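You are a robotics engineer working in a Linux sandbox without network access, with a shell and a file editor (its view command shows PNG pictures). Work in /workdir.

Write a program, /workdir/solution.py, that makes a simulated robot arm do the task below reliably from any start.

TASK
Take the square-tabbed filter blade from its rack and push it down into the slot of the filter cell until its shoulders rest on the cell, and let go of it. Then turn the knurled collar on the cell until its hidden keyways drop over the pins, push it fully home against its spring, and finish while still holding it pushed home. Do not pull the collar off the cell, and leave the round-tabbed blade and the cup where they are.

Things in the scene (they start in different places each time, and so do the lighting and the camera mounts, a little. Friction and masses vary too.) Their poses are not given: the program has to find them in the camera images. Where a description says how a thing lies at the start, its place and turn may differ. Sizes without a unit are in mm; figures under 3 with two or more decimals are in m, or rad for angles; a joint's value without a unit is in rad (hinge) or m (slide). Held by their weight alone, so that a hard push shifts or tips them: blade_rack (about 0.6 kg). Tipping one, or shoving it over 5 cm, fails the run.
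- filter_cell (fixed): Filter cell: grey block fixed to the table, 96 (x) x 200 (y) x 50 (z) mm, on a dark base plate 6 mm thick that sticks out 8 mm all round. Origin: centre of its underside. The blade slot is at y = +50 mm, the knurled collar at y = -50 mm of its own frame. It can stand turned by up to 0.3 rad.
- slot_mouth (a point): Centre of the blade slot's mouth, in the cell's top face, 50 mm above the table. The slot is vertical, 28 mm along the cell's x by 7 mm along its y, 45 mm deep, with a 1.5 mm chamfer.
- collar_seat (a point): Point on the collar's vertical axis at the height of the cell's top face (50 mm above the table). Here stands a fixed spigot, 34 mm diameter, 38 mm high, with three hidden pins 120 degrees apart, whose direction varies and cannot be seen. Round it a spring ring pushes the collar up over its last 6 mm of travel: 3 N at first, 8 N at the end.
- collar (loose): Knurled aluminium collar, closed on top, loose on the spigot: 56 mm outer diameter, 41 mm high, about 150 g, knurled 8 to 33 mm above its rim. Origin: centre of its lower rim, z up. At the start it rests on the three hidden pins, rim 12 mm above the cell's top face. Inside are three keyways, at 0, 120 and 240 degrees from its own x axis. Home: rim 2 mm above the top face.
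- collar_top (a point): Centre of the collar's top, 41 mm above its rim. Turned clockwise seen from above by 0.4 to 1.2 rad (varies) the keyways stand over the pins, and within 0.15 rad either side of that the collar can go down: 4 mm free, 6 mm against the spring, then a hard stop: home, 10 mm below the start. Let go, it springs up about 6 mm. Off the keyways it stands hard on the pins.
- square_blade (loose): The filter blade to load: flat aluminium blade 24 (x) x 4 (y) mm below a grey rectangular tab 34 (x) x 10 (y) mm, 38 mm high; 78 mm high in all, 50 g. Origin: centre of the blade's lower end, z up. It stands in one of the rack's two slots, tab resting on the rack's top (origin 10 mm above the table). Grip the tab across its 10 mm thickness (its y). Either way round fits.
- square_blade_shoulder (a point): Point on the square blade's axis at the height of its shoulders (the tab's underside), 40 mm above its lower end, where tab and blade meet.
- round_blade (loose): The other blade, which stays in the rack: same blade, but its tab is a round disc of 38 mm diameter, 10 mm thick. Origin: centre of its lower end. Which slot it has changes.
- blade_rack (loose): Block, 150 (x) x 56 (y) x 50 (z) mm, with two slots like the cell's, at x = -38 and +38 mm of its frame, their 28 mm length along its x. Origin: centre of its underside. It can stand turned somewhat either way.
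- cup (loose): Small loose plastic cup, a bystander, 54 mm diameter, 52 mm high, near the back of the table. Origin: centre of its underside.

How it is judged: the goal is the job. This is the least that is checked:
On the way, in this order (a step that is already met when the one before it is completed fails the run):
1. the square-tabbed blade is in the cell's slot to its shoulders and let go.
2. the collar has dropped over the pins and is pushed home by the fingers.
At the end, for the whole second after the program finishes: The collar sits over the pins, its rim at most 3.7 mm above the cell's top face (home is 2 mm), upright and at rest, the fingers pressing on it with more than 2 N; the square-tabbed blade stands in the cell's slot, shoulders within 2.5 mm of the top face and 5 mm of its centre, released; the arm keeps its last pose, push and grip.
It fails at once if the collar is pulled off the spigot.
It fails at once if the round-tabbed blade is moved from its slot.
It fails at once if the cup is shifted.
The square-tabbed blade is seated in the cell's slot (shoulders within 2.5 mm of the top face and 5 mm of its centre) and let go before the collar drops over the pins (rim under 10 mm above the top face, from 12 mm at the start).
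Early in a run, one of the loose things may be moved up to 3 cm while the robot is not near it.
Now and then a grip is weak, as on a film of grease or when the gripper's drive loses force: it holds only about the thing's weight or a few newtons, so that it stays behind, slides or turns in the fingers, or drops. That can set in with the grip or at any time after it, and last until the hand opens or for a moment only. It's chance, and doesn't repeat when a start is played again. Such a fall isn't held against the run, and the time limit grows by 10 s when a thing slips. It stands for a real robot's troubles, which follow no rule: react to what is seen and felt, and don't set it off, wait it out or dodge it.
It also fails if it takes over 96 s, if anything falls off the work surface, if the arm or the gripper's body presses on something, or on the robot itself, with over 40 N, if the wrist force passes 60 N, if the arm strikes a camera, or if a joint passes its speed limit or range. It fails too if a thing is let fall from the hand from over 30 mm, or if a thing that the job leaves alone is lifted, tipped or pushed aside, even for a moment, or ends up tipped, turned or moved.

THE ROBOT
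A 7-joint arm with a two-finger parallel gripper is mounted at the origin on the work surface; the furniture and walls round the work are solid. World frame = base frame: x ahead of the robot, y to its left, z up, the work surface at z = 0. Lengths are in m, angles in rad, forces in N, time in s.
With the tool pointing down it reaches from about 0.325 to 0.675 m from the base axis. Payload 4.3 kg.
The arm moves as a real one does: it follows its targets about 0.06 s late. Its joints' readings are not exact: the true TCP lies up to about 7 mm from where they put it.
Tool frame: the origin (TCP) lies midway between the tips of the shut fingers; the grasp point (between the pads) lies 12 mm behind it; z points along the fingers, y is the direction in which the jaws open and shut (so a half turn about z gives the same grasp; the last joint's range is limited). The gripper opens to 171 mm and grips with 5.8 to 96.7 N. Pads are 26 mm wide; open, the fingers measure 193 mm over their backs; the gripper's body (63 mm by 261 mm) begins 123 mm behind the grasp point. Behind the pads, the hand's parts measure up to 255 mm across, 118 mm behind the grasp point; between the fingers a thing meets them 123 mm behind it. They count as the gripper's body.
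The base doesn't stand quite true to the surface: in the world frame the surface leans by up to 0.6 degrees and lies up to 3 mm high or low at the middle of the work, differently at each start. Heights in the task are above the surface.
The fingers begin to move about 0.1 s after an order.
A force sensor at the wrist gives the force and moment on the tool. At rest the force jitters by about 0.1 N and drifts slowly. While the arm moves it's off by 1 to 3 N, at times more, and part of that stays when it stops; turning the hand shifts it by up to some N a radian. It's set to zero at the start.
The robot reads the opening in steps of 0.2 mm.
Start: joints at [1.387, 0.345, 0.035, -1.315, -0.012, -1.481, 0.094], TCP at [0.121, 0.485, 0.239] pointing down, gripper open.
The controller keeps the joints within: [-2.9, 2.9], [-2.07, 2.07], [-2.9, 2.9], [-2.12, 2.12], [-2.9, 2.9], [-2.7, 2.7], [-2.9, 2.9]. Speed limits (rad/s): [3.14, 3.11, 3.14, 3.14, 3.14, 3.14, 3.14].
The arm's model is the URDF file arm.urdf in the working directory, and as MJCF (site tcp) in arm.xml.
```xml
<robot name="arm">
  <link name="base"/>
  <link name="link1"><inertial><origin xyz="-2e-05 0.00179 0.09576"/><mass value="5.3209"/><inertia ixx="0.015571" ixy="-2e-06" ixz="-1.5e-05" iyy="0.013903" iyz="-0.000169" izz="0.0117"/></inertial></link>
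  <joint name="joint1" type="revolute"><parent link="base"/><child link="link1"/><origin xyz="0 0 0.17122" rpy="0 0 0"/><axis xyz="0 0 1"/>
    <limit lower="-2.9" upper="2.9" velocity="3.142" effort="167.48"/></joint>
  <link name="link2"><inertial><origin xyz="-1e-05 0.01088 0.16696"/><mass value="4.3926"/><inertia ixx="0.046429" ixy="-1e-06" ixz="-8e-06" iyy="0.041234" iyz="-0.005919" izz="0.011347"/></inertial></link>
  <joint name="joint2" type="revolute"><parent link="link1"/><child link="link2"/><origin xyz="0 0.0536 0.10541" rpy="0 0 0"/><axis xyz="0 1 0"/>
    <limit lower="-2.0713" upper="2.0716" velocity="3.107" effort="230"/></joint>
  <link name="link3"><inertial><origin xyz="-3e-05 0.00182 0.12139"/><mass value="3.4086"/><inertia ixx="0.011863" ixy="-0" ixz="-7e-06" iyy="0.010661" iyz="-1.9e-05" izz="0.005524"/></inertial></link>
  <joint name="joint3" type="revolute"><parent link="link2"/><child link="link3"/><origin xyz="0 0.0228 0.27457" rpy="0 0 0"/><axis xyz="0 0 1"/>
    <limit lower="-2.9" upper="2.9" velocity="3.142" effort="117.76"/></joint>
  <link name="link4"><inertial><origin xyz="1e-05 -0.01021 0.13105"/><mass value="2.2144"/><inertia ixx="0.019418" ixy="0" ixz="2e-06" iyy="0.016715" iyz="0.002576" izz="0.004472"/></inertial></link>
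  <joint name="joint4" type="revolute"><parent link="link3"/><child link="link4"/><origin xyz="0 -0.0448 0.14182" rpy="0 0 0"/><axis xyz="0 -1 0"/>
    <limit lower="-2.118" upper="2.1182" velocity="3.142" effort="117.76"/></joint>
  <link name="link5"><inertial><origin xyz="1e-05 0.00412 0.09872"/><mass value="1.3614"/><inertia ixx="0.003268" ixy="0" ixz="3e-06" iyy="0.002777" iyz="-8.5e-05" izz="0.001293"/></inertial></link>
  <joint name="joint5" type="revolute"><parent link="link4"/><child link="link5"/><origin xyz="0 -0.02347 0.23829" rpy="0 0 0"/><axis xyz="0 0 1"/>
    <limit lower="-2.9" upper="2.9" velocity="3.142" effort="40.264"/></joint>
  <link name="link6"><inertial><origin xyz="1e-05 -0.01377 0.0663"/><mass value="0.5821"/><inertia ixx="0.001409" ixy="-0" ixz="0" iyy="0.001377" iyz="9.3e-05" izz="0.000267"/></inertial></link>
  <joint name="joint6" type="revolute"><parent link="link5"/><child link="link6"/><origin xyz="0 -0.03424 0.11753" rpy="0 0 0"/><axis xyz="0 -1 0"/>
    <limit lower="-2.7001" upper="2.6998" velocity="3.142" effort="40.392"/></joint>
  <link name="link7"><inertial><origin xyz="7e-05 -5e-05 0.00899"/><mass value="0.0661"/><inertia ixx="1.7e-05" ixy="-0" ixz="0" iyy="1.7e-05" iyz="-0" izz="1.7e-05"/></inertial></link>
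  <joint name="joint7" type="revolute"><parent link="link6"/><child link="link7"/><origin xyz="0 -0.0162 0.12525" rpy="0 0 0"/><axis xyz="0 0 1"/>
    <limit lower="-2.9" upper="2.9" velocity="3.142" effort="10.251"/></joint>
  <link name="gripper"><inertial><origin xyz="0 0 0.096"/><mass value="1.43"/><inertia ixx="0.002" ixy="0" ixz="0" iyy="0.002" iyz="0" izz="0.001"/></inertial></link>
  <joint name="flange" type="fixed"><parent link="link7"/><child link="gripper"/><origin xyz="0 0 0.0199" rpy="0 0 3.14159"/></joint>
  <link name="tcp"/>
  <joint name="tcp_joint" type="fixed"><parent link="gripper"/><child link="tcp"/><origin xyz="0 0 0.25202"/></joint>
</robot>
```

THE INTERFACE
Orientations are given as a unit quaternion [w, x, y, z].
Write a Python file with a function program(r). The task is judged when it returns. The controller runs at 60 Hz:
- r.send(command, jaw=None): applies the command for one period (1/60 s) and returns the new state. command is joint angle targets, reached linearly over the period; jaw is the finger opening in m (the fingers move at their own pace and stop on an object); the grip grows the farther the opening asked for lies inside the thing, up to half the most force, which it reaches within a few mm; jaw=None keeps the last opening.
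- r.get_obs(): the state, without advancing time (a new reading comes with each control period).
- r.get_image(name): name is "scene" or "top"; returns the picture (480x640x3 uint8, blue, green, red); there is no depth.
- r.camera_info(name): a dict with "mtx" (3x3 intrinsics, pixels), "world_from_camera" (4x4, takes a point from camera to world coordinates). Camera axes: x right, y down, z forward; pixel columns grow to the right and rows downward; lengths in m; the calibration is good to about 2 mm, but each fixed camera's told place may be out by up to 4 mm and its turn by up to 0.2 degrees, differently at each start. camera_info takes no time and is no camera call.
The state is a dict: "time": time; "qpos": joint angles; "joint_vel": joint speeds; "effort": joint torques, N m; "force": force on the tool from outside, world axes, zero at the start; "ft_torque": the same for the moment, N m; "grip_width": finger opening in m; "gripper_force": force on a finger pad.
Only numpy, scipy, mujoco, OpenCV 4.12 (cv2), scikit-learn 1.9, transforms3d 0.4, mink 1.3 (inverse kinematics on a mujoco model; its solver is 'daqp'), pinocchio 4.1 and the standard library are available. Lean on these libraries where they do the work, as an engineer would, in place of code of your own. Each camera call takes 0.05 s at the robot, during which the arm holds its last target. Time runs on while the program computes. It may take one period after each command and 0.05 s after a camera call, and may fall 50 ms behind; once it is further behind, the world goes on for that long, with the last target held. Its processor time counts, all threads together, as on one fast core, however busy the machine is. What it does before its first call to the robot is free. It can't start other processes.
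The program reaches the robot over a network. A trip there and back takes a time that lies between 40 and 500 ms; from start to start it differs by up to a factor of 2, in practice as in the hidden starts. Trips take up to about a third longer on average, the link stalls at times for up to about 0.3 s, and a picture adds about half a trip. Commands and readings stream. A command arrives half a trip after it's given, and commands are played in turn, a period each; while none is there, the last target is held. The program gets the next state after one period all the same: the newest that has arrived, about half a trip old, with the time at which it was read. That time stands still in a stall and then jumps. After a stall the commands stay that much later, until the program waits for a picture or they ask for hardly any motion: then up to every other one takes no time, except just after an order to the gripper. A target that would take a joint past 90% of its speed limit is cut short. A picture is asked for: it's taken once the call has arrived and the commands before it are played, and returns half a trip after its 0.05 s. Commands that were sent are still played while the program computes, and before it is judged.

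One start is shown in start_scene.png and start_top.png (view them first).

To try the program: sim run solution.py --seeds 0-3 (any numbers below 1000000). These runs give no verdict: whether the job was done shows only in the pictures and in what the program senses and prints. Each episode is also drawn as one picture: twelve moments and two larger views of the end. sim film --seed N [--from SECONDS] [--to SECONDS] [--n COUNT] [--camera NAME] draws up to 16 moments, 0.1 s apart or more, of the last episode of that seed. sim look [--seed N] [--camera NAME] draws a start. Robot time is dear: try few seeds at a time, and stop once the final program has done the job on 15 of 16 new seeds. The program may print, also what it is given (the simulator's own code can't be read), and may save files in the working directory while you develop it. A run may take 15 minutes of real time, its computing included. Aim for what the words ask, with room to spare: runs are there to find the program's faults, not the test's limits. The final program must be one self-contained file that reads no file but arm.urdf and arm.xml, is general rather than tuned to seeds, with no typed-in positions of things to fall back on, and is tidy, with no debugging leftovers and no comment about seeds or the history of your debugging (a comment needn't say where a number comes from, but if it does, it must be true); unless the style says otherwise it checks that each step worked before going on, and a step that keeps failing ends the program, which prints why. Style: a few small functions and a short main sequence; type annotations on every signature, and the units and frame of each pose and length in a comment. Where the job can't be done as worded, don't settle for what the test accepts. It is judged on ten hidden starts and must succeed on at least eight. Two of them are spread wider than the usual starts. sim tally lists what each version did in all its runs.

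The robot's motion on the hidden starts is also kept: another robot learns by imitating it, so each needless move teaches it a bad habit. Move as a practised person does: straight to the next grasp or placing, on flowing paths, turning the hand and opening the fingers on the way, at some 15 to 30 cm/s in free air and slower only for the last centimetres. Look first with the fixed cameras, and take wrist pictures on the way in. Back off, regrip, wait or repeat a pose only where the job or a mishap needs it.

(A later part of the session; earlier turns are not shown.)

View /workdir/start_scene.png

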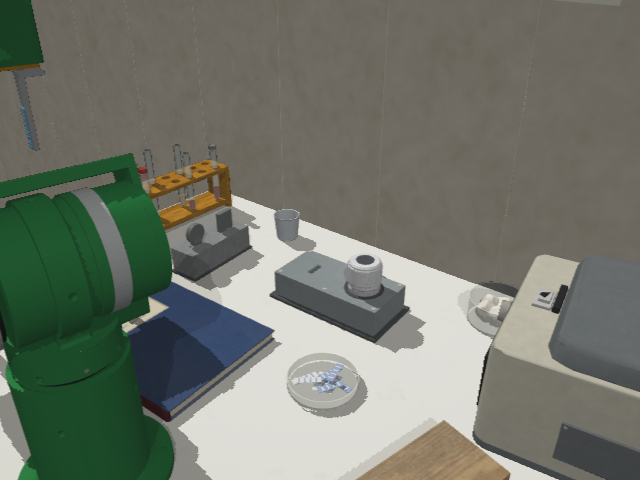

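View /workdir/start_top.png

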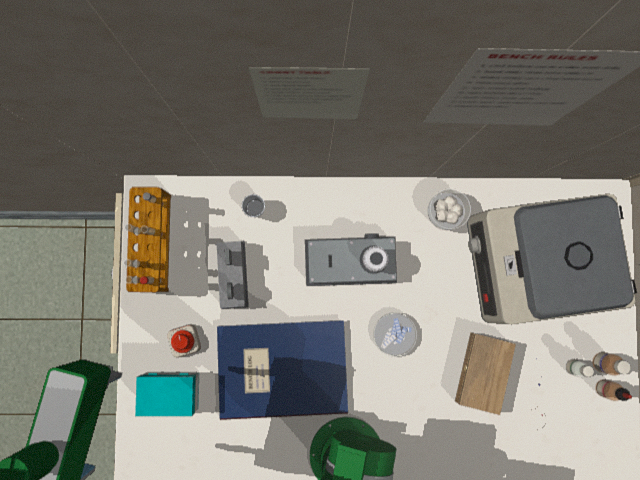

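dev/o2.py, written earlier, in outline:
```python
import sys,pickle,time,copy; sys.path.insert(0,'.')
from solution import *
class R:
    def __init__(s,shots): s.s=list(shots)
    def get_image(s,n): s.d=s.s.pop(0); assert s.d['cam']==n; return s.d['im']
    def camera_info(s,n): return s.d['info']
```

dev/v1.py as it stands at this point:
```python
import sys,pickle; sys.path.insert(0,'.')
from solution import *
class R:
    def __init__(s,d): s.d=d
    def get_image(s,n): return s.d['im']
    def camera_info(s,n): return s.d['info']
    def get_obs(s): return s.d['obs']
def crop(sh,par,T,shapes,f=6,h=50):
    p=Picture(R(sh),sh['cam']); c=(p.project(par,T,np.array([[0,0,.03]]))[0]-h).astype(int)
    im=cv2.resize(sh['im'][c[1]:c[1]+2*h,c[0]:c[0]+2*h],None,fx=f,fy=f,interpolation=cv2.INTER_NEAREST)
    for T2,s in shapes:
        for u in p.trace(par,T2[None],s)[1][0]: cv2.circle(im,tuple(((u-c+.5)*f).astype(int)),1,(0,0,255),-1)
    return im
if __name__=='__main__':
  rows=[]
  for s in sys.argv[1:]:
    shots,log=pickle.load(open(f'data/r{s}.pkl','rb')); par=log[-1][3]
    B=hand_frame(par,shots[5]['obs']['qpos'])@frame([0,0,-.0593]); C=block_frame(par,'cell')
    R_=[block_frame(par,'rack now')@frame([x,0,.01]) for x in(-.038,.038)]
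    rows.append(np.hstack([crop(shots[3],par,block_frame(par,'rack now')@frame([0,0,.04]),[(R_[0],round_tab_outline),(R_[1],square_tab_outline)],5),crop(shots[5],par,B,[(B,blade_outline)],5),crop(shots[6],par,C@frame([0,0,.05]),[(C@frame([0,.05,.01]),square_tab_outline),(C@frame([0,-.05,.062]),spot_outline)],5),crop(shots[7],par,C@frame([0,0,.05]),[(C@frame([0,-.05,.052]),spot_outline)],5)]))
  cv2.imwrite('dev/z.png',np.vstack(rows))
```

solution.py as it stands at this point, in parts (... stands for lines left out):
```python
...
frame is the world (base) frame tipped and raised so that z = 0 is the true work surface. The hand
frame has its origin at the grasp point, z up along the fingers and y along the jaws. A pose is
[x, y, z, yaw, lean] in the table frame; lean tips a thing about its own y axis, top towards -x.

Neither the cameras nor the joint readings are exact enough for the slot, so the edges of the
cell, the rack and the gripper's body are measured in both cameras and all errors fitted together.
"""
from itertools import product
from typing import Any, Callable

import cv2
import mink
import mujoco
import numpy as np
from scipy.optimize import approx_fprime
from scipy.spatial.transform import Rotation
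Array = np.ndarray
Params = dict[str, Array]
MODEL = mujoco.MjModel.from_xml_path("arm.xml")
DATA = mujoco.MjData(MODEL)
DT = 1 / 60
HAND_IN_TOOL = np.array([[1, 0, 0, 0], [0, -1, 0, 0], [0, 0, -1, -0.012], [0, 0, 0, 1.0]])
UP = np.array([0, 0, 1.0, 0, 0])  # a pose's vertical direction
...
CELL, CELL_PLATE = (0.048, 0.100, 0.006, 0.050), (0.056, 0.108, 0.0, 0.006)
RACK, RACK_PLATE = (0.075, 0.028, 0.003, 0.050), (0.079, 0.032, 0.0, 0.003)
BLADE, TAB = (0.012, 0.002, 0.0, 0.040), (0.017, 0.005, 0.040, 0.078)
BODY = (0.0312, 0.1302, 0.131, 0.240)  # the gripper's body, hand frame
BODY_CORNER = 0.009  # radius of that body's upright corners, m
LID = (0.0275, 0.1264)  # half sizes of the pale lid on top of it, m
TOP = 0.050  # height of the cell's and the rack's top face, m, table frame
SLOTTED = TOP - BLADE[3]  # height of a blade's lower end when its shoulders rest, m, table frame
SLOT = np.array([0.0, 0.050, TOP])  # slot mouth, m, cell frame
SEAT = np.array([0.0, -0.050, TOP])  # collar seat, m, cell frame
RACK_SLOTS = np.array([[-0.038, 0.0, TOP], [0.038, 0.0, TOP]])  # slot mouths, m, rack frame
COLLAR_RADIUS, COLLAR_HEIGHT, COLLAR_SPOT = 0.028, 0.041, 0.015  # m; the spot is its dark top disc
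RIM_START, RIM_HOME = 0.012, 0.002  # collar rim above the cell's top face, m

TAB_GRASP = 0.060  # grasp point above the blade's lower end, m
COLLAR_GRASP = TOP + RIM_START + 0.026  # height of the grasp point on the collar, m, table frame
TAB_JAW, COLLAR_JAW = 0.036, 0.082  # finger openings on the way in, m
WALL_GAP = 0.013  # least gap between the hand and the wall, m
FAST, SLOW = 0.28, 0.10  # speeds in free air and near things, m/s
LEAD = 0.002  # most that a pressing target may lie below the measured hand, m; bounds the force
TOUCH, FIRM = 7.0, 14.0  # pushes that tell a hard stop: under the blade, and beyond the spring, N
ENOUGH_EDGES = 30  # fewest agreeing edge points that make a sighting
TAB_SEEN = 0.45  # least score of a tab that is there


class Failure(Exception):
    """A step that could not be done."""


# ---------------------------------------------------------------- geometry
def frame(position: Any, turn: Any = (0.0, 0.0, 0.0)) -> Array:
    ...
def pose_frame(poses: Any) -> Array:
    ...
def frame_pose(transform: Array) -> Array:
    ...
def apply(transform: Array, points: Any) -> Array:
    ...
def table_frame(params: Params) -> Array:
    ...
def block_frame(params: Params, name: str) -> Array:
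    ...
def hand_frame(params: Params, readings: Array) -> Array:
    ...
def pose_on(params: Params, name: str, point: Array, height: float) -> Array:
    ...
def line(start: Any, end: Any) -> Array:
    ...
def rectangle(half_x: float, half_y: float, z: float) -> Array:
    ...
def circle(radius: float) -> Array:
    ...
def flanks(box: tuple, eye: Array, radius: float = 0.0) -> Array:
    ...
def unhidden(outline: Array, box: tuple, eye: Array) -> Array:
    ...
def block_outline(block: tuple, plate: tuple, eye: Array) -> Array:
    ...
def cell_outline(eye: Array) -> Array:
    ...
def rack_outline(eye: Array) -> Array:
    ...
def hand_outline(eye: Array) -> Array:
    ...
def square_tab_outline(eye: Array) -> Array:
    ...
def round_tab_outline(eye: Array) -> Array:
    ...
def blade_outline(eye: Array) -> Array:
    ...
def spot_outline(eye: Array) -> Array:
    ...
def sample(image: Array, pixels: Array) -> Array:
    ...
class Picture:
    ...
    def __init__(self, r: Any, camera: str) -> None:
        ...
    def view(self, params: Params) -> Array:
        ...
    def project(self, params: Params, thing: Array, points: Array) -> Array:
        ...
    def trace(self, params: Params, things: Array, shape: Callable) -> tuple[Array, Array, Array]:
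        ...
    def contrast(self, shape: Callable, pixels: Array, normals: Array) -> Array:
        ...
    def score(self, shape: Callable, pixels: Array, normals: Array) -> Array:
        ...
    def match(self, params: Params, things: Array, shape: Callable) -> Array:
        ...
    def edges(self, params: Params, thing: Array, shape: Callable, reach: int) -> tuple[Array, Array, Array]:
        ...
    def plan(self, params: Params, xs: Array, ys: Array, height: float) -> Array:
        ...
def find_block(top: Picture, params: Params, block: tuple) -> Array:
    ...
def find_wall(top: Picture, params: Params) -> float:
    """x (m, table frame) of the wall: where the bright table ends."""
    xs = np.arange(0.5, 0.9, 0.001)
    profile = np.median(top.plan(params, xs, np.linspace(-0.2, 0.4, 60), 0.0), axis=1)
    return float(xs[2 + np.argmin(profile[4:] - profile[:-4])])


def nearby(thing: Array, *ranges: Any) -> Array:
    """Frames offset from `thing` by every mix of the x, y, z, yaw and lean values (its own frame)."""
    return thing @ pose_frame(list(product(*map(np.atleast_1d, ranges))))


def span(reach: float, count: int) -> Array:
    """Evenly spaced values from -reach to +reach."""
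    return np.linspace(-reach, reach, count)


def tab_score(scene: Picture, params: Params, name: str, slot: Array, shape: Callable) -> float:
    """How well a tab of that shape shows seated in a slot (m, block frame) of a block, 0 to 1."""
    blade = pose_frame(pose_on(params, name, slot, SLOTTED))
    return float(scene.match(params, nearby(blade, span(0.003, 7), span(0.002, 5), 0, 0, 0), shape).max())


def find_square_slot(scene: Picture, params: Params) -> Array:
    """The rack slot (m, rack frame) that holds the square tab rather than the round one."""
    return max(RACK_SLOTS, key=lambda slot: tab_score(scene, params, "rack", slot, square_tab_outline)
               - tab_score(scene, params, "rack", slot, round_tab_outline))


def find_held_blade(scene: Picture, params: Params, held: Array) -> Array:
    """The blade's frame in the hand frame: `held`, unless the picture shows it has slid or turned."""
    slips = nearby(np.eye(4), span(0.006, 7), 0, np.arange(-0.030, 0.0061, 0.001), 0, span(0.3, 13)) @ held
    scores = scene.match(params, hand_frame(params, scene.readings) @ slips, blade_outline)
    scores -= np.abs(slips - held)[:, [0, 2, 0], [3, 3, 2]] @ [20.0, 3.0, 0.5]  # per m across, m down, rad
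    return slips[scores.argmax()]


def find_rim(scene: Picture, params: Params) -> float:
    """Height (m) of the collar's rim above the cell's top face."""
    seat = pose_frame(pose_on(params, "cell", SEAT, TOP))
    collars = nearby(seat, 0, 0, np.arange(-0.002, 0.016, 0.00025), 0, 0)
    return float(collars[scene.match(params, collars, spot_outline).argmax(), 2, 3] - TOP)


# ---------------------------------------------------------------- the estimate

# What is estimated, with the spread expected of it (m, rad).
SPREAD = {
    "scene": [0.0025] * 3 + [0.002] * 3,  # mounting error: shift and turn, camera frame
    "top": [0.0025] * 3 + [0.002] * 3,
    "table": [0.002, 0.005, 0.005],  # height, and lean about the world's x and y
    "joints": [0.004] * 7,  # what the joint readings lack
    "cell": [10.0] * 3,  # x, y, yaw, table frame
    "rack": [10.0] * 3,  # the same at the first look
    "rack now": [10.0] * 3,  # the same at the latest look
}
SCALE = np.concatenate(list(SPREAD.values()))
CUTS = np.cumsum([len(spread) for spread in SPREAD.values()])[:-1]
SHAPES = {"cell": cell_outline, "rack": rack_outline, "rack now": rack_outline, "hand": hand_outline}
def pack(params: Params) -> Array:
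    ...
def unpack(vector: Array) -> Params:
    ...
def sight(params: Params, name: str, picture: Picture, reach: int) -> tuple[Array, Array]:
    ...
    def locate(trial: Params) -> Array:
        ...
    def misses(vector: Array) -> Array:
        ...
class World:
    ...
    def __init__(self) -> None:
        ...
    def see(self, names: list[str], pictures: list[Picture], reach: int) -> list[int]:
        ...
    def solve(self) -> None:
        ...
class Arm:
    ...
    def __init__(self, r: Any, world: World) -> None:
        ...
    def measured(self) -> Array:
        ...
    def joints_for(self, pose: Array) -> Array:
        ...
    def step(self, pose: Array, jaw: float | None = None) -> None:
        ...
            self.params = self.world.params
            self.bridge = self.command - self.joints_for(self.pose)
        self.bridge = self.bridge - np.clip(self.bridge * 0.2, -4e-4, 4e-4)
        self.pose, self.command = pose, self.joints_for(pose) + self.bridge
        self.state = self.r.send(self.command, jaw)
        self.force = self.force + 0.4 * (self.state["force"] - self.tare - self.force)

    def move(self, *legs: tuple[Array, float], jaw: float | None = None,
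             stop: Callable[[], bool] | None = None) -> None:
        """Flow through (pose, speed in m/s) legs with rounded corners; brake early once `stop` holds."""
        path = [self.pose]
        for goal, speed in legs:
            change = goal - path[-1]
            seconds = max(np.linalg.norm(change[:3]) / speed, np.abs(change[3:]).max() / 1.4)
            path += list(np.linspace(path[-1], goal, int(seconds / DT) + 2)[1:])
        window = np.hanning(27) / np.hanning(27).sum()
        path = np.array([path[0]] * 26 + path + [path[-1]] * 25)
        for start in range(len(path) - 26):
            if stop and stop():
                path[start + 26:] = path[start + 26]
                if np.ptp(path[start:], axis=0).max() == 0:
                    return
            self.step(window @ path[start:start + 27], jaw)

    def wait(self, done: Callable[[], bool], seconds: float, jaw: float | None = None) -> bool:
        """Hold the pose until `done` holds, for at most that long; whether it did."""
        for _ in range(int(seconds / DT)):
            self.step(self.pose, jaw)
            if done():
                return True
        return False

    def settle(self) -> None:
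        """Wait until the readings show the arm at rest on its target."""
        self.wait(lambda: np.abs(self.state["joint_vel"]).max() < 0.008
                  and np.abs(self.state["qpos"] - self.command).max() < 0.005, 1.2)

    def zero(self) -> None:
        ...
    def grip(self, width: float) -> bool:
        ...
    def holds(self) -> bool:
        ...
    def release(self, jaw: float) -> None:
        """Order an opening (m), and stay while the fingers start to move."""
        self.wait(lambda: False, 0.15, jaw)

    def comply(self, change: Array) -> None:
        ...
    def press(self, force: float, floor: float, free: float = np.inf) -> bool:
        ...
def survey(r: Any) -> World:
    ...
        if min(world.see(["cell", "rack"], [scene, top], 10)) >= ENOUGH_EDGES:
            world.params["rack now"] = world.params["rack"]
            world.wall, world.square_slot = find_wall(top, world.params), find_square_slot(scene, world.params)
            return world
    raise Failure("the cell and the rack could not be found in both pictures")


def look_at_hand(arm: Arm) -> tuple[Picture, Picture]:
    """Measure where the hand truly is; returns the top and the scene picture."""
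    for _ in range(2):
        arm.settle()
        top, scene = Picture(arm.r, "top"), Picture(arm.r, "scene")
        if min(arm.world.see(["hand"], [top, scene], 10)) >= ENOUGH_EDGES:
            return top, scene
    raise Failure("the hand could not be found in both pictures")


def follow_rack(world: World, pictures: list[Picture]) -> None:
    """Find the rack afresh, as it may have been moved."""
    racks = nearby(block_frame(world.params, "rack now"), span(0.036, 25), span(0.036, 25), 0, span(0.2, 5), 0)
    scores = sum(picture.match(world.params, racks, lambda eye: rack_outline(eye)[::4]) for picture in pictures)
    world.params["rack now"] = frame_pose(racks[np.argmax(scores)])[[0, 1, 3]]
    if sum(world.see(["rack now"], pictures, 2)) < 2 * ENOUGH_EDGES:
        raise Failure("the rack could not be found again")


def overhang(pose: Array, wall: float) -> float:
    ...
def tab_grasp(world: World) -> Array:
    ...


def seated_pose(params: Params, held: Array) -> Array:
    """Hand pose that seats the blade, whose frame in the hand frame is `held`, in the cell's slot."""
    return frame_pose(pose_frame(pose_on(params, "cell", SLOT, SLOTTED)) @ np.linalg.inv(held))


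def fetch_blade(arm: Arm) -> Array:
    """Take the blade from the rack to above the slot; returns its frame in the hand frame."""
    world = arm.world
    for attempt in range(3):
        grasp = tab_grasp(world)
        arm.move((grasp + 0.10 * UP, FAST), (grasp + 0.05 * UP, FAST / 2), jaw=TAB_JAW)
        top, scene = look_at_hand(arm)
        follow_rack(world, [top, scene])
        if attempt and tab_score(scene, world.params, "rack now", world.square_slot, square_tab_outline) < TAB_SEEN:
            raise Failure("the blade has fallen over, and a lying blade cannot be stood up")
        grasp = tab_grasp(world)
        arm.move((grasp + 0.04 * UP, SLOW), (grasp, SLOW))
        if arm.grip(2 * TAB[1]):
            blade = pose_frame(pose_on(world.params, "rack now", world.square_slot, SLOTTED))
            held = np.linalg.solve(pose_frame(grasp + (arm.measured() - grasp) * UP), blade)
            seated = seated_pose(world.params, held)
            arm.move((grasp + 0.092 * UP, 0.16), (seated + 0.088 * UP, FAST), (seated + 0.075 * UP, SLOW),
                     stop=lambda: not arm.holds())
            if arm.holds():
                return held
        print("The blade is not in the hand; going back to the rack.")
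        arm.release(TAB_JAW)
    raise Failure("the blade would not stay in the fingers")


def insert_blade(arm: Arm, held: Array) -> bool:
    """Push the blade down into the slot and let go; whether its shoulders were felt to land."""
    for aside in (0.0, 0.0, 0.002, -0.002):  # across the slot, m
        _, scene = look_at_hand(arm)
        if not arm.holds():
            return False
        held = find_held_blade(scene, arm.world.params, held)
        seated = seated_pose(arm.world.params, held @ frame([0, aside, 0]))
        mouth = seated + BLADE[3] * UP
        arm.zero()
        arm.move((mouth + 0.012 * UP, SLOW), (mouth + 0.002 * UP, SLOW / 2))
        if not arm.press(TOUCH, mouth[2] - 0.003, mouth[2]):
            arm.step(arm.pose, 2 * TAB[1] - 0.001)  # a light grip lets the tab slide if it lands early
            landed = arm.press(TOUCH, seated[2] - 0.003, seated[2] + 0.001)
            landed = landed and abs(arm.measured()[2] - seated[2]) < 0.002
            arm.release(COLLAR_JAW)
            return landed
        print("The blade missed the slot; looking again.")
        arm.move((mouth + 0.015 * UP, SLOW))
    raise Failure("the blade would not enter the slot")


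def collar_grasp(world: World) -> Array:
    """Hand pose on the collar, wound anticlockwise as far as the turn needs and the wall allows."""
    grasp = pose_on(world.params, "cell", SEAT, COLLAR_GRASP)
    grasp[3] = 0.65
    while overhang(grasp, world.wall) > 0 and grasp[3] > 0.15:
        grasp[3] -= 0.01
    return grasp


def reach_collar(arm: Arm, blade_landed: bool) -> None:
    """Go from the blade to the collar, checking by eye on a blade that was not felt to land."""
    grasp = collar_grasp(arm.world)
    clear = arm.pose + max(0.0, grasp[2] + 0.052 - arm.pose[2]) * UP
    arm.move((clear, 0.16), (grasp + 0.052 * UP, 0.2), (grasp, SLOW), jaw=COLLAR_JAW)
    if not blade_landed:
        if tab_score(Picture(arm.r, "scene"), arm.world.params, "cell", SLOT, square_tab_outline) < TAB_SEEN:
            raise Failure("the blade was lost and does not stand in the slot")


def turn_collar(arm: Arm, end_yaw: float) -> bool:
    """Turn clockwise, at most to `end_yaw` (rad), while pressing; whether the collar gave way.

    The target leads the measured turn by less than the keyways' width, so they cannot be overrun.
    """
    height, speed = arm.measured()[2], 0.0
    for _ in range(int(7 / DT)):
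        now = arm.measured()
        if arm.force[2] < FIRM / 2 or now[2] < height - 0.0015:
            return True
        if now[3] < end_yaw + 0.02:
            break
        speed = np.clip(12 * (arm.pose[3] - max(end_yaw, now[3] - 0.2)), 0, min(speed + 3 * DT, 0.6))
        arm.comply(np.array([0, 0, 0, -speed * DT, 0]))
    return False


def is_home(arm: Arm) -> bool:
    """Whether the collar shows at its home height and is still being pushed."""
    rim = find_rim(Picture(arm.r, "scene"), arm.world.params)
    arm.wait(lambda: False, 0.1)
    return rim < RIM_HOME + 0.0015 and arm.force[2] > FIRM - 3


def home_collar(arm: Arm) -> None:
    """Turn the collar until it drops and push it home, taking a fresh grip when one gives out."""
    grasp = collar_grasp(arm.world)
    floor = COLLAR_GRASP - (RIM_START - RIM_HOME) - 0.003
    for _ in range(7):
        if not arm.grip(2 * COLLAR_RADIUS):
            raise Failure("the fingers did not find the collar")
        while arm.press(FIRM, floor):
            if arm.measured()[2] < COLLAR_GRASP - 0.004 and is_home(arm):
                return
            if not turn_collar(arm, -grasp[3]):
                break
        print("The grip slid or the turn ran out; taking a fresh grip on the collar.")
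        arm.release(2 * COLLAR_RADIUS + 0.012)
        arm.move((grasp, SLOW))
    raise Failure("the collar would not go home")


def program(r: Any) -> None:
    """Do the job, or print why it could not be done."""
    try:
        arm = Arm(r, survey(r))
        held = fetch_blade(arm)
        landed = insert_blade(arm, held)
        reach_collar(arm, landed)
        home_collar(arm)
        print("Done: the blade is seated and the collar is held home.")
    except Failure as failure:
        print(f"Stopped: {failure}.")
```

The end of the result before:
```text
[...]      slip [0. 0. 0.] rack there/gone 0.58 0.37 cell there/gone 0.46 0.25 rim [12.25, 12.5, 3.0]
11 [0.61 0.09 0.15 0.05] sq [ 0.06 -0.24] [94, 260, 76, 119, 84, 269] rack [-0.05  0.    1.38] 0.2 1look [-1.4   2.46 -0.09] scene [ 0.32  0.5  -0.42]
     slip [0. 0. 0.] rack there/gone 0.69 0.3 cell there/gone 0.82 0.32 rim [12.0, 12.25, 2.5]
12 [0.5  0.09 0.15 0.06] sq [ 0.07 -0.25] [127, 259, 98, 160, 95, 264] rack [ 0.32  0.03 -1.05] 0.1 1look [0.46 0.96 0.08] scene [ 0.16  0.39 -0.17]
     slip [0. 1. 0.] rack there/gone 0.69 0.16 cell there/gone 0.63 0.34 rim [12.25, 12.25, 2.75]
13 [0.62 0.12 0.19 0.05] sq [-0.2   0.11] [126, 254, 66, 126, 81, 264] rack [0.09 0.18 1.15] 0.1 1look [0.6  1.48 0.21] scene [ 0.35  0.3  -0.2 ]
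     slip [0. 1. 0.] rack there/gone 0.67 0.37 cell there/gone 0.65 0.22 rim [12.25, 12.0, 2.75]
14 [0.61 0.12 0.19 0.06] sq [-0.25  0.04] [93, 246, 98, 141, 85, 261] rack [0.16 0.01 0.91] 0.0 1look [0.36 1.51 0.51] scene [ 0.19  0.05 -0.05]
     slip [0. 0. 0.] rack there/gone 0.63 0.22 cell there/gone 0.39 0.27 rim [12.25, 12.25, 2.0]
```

```bash
cd /workdir; cat > dev/o3.py <<'E'
import sys; sys.path.insert(0,'dev')
from o2 import *
from v1 import crop
ims=[]
for s,i,n in((14,6,'cell'),(10,6,'cell'),(1,6,'cell'),(5,5,'rack now'),(12,3,'cell'),(0,5,'rack now')):
    shots,log=pickle.load(open(f'data/r{s}.pkl','rb')); p=log[-1][3]
    T=pose_frame(pose_on(p,n,SLOT if n=='cell' else RACK_SLOTS[0],SLOTTED))
    ims.append(crop(shots[i],p,T@frame([0,0,.03]),[(T,square_tab_outline)],8,35))
cv2.imwrite('dev/z.png',np.vstack([np.hstack(ims[:3]),np.hstack(ims[3:])]))
for s in range(15):
    shots,log=pickle.load(open(f'data/r{s}.pkl','rb')); p=log[-1][3]; P=pic(shots[5])
    held=pose_frame([0,0,0,0,-log[shots[5]['i']][0][4]])@frame([0,0,-.0593])
    print(s,P.match(p,hand_frame(p,P.readings)@nearby(np.eye(4),0,0,np.arange(-6,5)*1e-3,0,0)@held,blade_outline))
E
python dev/o3.py
```

View /workdir/dev/z.png

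```text
0 [0.45 0.43 0.46 0.47 0.48 0.57 0.67 0.72 0.71 0.67 0.57]
1 [0.44 0.44 0.45 0.46 0.51 0.55 0.58 0.57 0.54 0.48 0.41]
2 [0.44 0.42 0.42 0.42 0.51 0.6  0.64 0.65 0.62 0.52 0.42]
3 [0.45 0.47 0.49 0.51 0.61 0.7  0.72 0.68 0.6  0.51 0.46]
4 [0.49 0.53 0.55 0.56 0.62 0.65 0.69 0.7  0.64 0.56 0.48]
5 [0.43 0.53 0.61 0.65 0.62 0.54 0.52 0.51 0.48 0.43 0.41]
6 [0.38 0.37 0.39 0.42 0.48 0.53 0.59 0.57 0.5  0.44 0.4 ]
7 [0.36 0.36 0.36 0.38 0.42 0.47 0.54 0.58 0.59 0.53 0.39]
8 [0.54 0.54 0.57 0.61 0.65 0.7  0.74 0.72 0.69 0.64 0.58]
9 [0.65 0.66 0.65 0.65 0.62 0.66 0.69 0.69 0.65 0.59 0.53]
10 [0.43 0.48 0.52 0.53 0.53 0.66 0.72 0.69 0.65 0.57 0.5 ]
11 [0.46 0.47 0.51 0.53 0.57 0.62 0.63 0.57 0.5  0.46 0.39]
12 [0.31 0.28 0.28 0.28 0.3  0.37 0.42 0.44 0.42 0.35 0.29]
13 [0.33 0.32 0.3  0.29 0.34 0.43 0.5  0.53 0.48 0.39 0.32]
14 [0.43 0.45 0.44 0.42 0.44 0.54 0.58 0.55 0.53 0.47 0.41]
```

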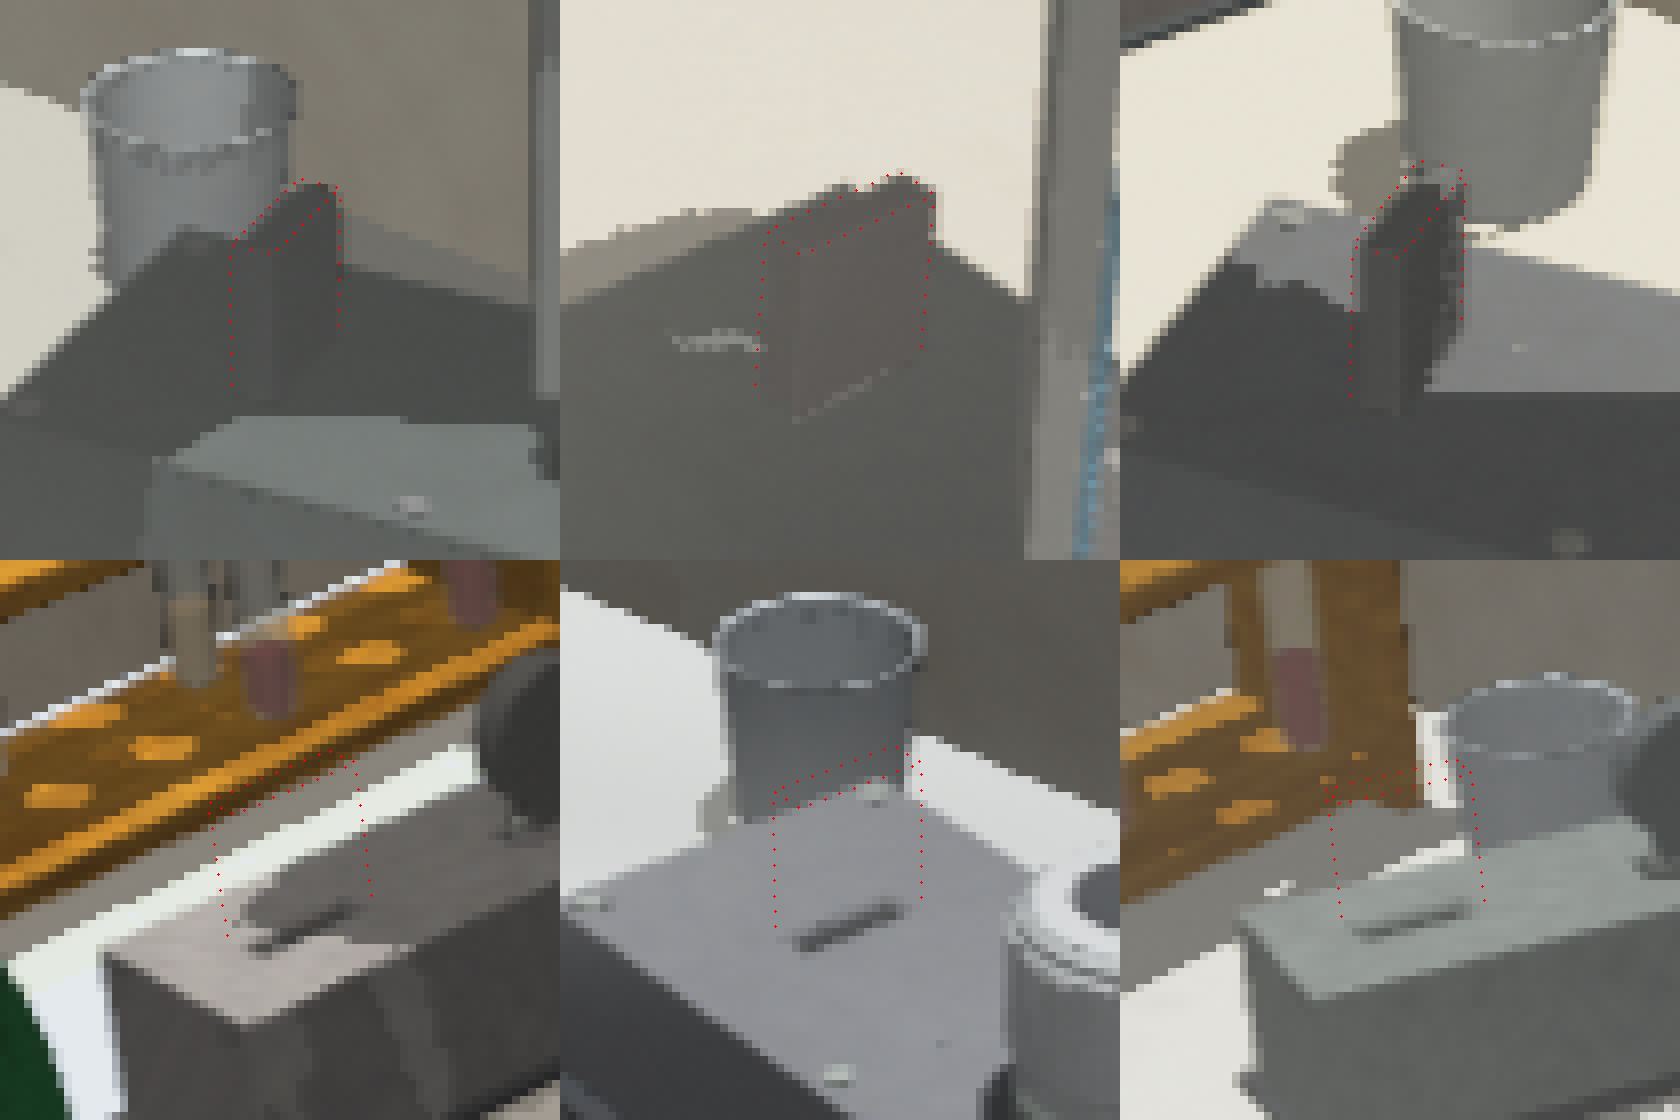

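```bash
cd /workdir; python - <<'E'
s=open('solution.py').read()
def rep(a,b):
    global s
    assert s.count(a)==1,a
    s=s.replace(a,b)
def between(a,b,new):
    global s
    i=s.index(a); j=s.index(b,i); s=s[:i]+new+s[j:]
rep('TAB_SEEN = 0.45  # least score of a tab that is there\n','')
between('def tab_score','def find_rim','''def find_square_slot(scene: Picture, params: Params) -> Array:
    """The rack slot (m, rack frame) that holds the square tab rather than the round one."""
    def squareness(slot: Array) -> float:
        blades = nearby(pose_frame(pose_on(params, "rack", slot, SLOTTED)), x=span(0.002, 5), y=span(0.001, 3))
        square, disc = (scene.match(params, blades, shape).max() for shape in (square_tab_outline, round_tab_outline))
        return square - disc
    return max(RACK_SLOTS, key=squareness)


def find_held_blade(scene: Picture, params: Params, held: Array) -> Array:
    """The blade's frame in the hand frame: `held`, unless the picture clearly shows it has slipped."""
    grasp = frame([0, 0, TAB_GRASP])
    slips = nearby(np.eye(4), x=span(0.004, 5), z=np.linspace(-0.03, 0, 31), lean=span(0.3, 21))
    blades = held @ grasp @ slips @ np.linalg.inv(grasp)
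    scores = scene.match(params, hand_frame(params, scene.readings) @ blades, blade_outline)
    across, down, turned = (np.abs(slips[:, row, column]) > 1e-6 for row, column in ((0, 3), (2, 3), (0, 2)))
    return blades[np.argmax(scores - 0.04 * down - 0.05 * across - 0.05 * turned)]


''')
between('def nearby','def span','''def nearby(thing: Array, x: Any = 0, y: Any = 0, z: Any = 0, yaw: Any = 0, lean: Any = 0) -> Array:
    """Frames offset from `thing` by every mix of the given values (m, rad, its own frame)."""
    return thing @ pose_frame(np.stack(np.meshgrid(x, y, z, yaw, lean, indexing="ij"), axis=-1).reshape(-1, 5))


''')
rep('nearby(seat, 0, 0, np.arange(-0.002, 0.016, 0.00025), 0, 0)','nearby(seat, z=np.arange(-0.002, 0.016, 0.00025))')
rep('span(0.036, 25), span(0.036, 25), 0, span(0.2, 5), 0)','x=span(0.036, 25), y=span(0.036, 25), yaw=span(0.2, 5))')
between('def look_at_hand','def follow_rack','''def look_at_hand(arm: Arm, *cameras: str) -> list[Picture]:
    """Measure where the hand truly is with those cameras; returns their pictures."""
    for _ in range(2):
        arm.settle()
        pictures = [Picture(arm.r, camera) for camera in cameras]
        if min(arm.world.see(["hand"], pictures, 10)) >= ENOUGH_EDGES:
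            return pictures
    raise Failure("the hand could not be found in the pictures")


''')
between('def fetch_blade','def collar_grasp','''def grip_blade(arm: Arm) -> Array:
    """Grip the tab in the rack; returns the blade's frame in the hand frame."""
    world = arm.world
    grasp = tab_grasp(world)
    arm.move((grasp + 0.09 * UP, FAST), (grasp + 0.05 * UP, FAST / 2), jaw=TAB_JAW)
    follow_rack(world, look_at_hand(arm, "top", "scene"))
    grasp = tab_grasp(world)
    arm.move((grasp + 0.04 * UP, SLOW), (grasp, SLOW))
    if not arm.grip(TAB_THICKNESS):
        raise Failure("the blade does not stand in the rack")
    grasp[2] = arm.measured()[2]
    return np.linalg.solve(pose_frame(grasp), pose_frame(pose_on(world.params, "rack now", world.square_slot, SLOTTED)))


def fetch_blade(arm: Arm) -> Array:
    """Bring the blade over the round tab to above the slot; returns its frame in the hand frame."""
    for _ in range(4):
        held = grip_blade(arm)
        seated = seated_pose(arm.world.params, held)
        if arm.move((arm.pose + 0.092 * UP, 0.16), (seated + 0.088 * UP, FAST), (seated + 0.075 * UP, SLOW),
                    stop=lambda: not arm.holds()):
            return held
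        print("The blade left the fingers; going back to the rack.")
    raise Failure("the blade would not stay in the fingers")


def insert_blade(arm: Arm, held: Array) -> bool:
    """Push the blade down into the slot; whether its shoulders were felt to land."""
    cameras = ["scene"]
    for aside in (0.0, 0.0, 0.002, -0.002):  # across the slot, m
        scene = look_at_hand(arm, *cameras)[-1]
        if not arm.holds():
            return False
        held = find_held_blade(scene, arm.world.params, held)
        seated = seated_pose(arm.world.params, held @ frame([0, aside, 0]))
        mouth = seated + BLADE[3] * UP
        arm.zero()
        arm.move((mouth + 0.012 * UP, SLOW), (mouth + 0.002 * UP, SLOW / 2))
        if not arm.press(TOUCH, mouth[2] - 0.003, free=mouth[2]):
            arm.step(arm.pose, TAB_THICKNESS - 0.001)  # a lighter grip lets the tab slide if it lands early
            landed = arm.press(TOUCH, seated[2] - 0.003, free=seated[2] + 0.0015)
            return landed and arm.measured()[2] < seated[2] + 0.003
        print("The blade missed the slot; looking again.")
        arm.move((mouth + 0.015 * UP, SLOW))
        cameras = ["top", "scene"]
    raise Failure("the blade would not enter the slot")


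def reseat_blade(arm: Arm) -> None:
    """After a slip, grip the tab afresh where it should stand in the slot, and press on it."""
    print("The blade slipped; feeling for it in the slot.")
    grasp = pose_on(arm.world.params, "cell", SLOT, SLOTTED + TAB_GRASP)
    grasp[4] = tab_grasp(arm.world)[4]
    for _ in range(3):
        arm.release(TAB_JAW)
        arm.move((grasp + 0.003 * UP, SLOW))
        if not arm.grip(TAB_THICKNESS):
            raise Failure("the blade has fallen and does not stand in the slot")
        if arm.press(TOUCH, grasp[2] - 0.002):
            return
    raise Failure("the blade's shoulders could not be felt on the cell")


''')
between('def reach_collar','def turn_collar','')
rep('''    floor = COLLAR_GRASP''','''    arm.release(COLLAR_JAW)
    arm.move((arm.pose + 0.07 * UP, 0.16), (grasp + 0.052 * UP, 0.2), (grasp, SLOW))
    floor = COLLAR_GRASP''')
rep('"""Turn the collar until it drops and push it home, taking a fresh grip when one gives out."""','"""Leave the blade, turn the collar until it drops and push it home, regripping if need be."""')
rep('''        held = fetch_blade(arm)
        landed = insert_blade(arm, held)
        reach_collar(arm, landed)
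''','''        held = fetch_blade(arm)
        if not insert_blade(arm, held):
            reseat_blade(arm)
''')
rep('rim < RIM_HOME + 0.0015','rim < RIM_HOME + 0.002')
rep('TAB_GRASP = 0.060','TAB_THICKNESS = 2 * TAB[1]  # m\nTAB_GRASP = 0.060')
between('    def move(','    def wait','''    def move(self, *legs: tuple[Array, float], jaw: float | None = None,
             stop: Callable[[], bool] = lambda: False) -> bool:
        """Flow through (pose, speed in m/s) legs with rounded corners; whether it got through.

        If `stop` holds on the way, it brakes to a halt on the path instead.
        """
        window = np.hanning(27) / np.hanning(27).sum()
        path = [self.pose]
        for goal, speed in legs:
            change = goal - path[-1]
            seconds = max(np.linalg.norm(change[:3]) / speed, np.abs(change[3:]).max() / TURN_SPEED)
            path += list(np.linspace(path[-1], goal, int(seconds / DT) + 2)[1:])
        recent, through = deque([self.pose] * len(window), len(window)), True
        for pose in path[1:]:
            recent.append(pose)
            self.step(window @ recent, jaw)
            if stop():
                through = False
                break
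        for _ in window[2:]:
            recent.append(recent[-1])
            self.step(window @ recent, jaw)
        return through

''')
rep('from itertools','from collections import deque\nfrom itertools')
rep('LEAD = 0.002','TURN_SPEED = 1.4  # of the hand in free air, rad/s\nLEAD = 0.002')
between('    def wait','    def zero','''    def hold(self, seconds: float, jaw: float | None = None) -> None:
        """Keep the pose for that long, optionally ordering a finger opening (m)."""
        for _ in range(round(seconds / DT)):
            self.step(self.pose, jaw)

    def settle(self) -> None:
        """Wait until the readings show the arm at rest on its target."""
        for _ in range(int(1.2 / DT)):
            self.step(self.pose)
            if np.abs(self.state["joint_vel"]).max() < 0.008 and np.abs(self.state["qpos"] - self.command).max() < 0.005:
                return

''')
rep('self.wait(lambda: False, 0.15, jaw)','self.hold(0.15, jaw)')
rep('arm.wait(lambda: False, 0.1)','arm.hold(0.1)')
open('solution.py','w').write(s)
E
cat > dev/o4.py <<'E'
import sys; sys.path.insert(0,'dev')
from o2 import *
np.set_printoptions(precision=0)
for s in range(15):
    shots,log=pickle.load(open(f'data/r{s}.pkl','rb')); p=log[-1][3]; P=pic(shots[5])
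    held=pose_frame([0,0,0,0,-log[shots[5]['i']][0][4]])@frame([0,0,-.0593]); g=frame([0,0,.06]); o=[]
    for sl in([0,0,0,0,0],[0,0,.008,0,0],[0,0,.02,0,0],[0,0,.005,0,.12],[0,0,.01,0,-.2]):
        h0=held@g@np.linalg.inv(pose_frame(np.array(sl)*[1,1,-1,1,1]))@np.linalg.inv(g)
        t=time.process_time();h=find_held_blade(P,p,h0);t=time.process_time()-t
        o.append((frame_pose(h)-frame_pose(held))[[0,2,4]]*[1e3,1e3,100])
    print(s,*o,round(t,2))
E
OMP_NUM_THREADS=1 python dev/o4.py
```

```text
0 [0. 0. 0.] [0. 1. 0.] [0. 1. 0.] [2. 1. 3.] [1. 1. 2.] 0.03
1 [0. 0. 0.] [0. 0. 0.] [0. 0. 0.] [-2.  1. -3.] [-1.  1. -1.] 0.03
2 [0. 0. 0.] [0. 1. 0.] [0. 1. 0.] [0. 1. 0.] [-1.  1. -1.] 0.03
3 [0. 0. 0.] [0. 0. 0.] [0. 0. 0.] [2. 0. 3.] [1. 0. 2.] 0.03
4 [0. 0. 0.] [0. 1. 0.] [0. 1. 0.] [ 2. -0.  3.] [ 1. -0.  2.] 0.03
5 [ 0. -3.  0.] [ 0. -3.  0.] [ 0. -3.  0.] [ 1. -3.  3.] [ 2. -3.  2.] 0.03
6 [0. 0. 0.] [0. 0. 0.] [0. 0. 0.] [0. 0. 0.] [-1.  0. -1.] 0.03
7 [0. 0. 0.] [0. 2. 0.] [0. 2. 0.] [0. 2. 0.] [1. 2. 2.] 0.03
8 [0. 0. 0.] [0. 0. 0.] [0. 0. 0.] [0. 0. 0.] [-1.  0. -1.] 0.03
9 [0. 0. 0.] [0. 0. 0.] [0. 0. 0.] [2. 0. 3.] [3. 0. 5.] 0.04
10 [0. 0. 0.] [0. 0. 0.] [0. 0. 0.] [0. 0. 0.] [-1.  0. -1.] 0.03
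11 [0. 0. 0.] [0. 0. 0.] [0. 0. 0.] [-2.  0. -3.] [-1.  0. -1.] 0.04
12 [0. 0. 0.] [0. 1. 0.] [0. 1. 0.] [2. 1. 3.] [1. 1. 2.] 0.03
13 [0. 0. 0.] [0. 1. 0.] [0. 1. 0.] [0. 1. 0.] [1. 1. 2.] 0.03
14 [0. 0. 0.] [0. 0. 0.] [0. 0. 0.] [0. 0. 0.] [-1.  0. -1.] 0.03
```

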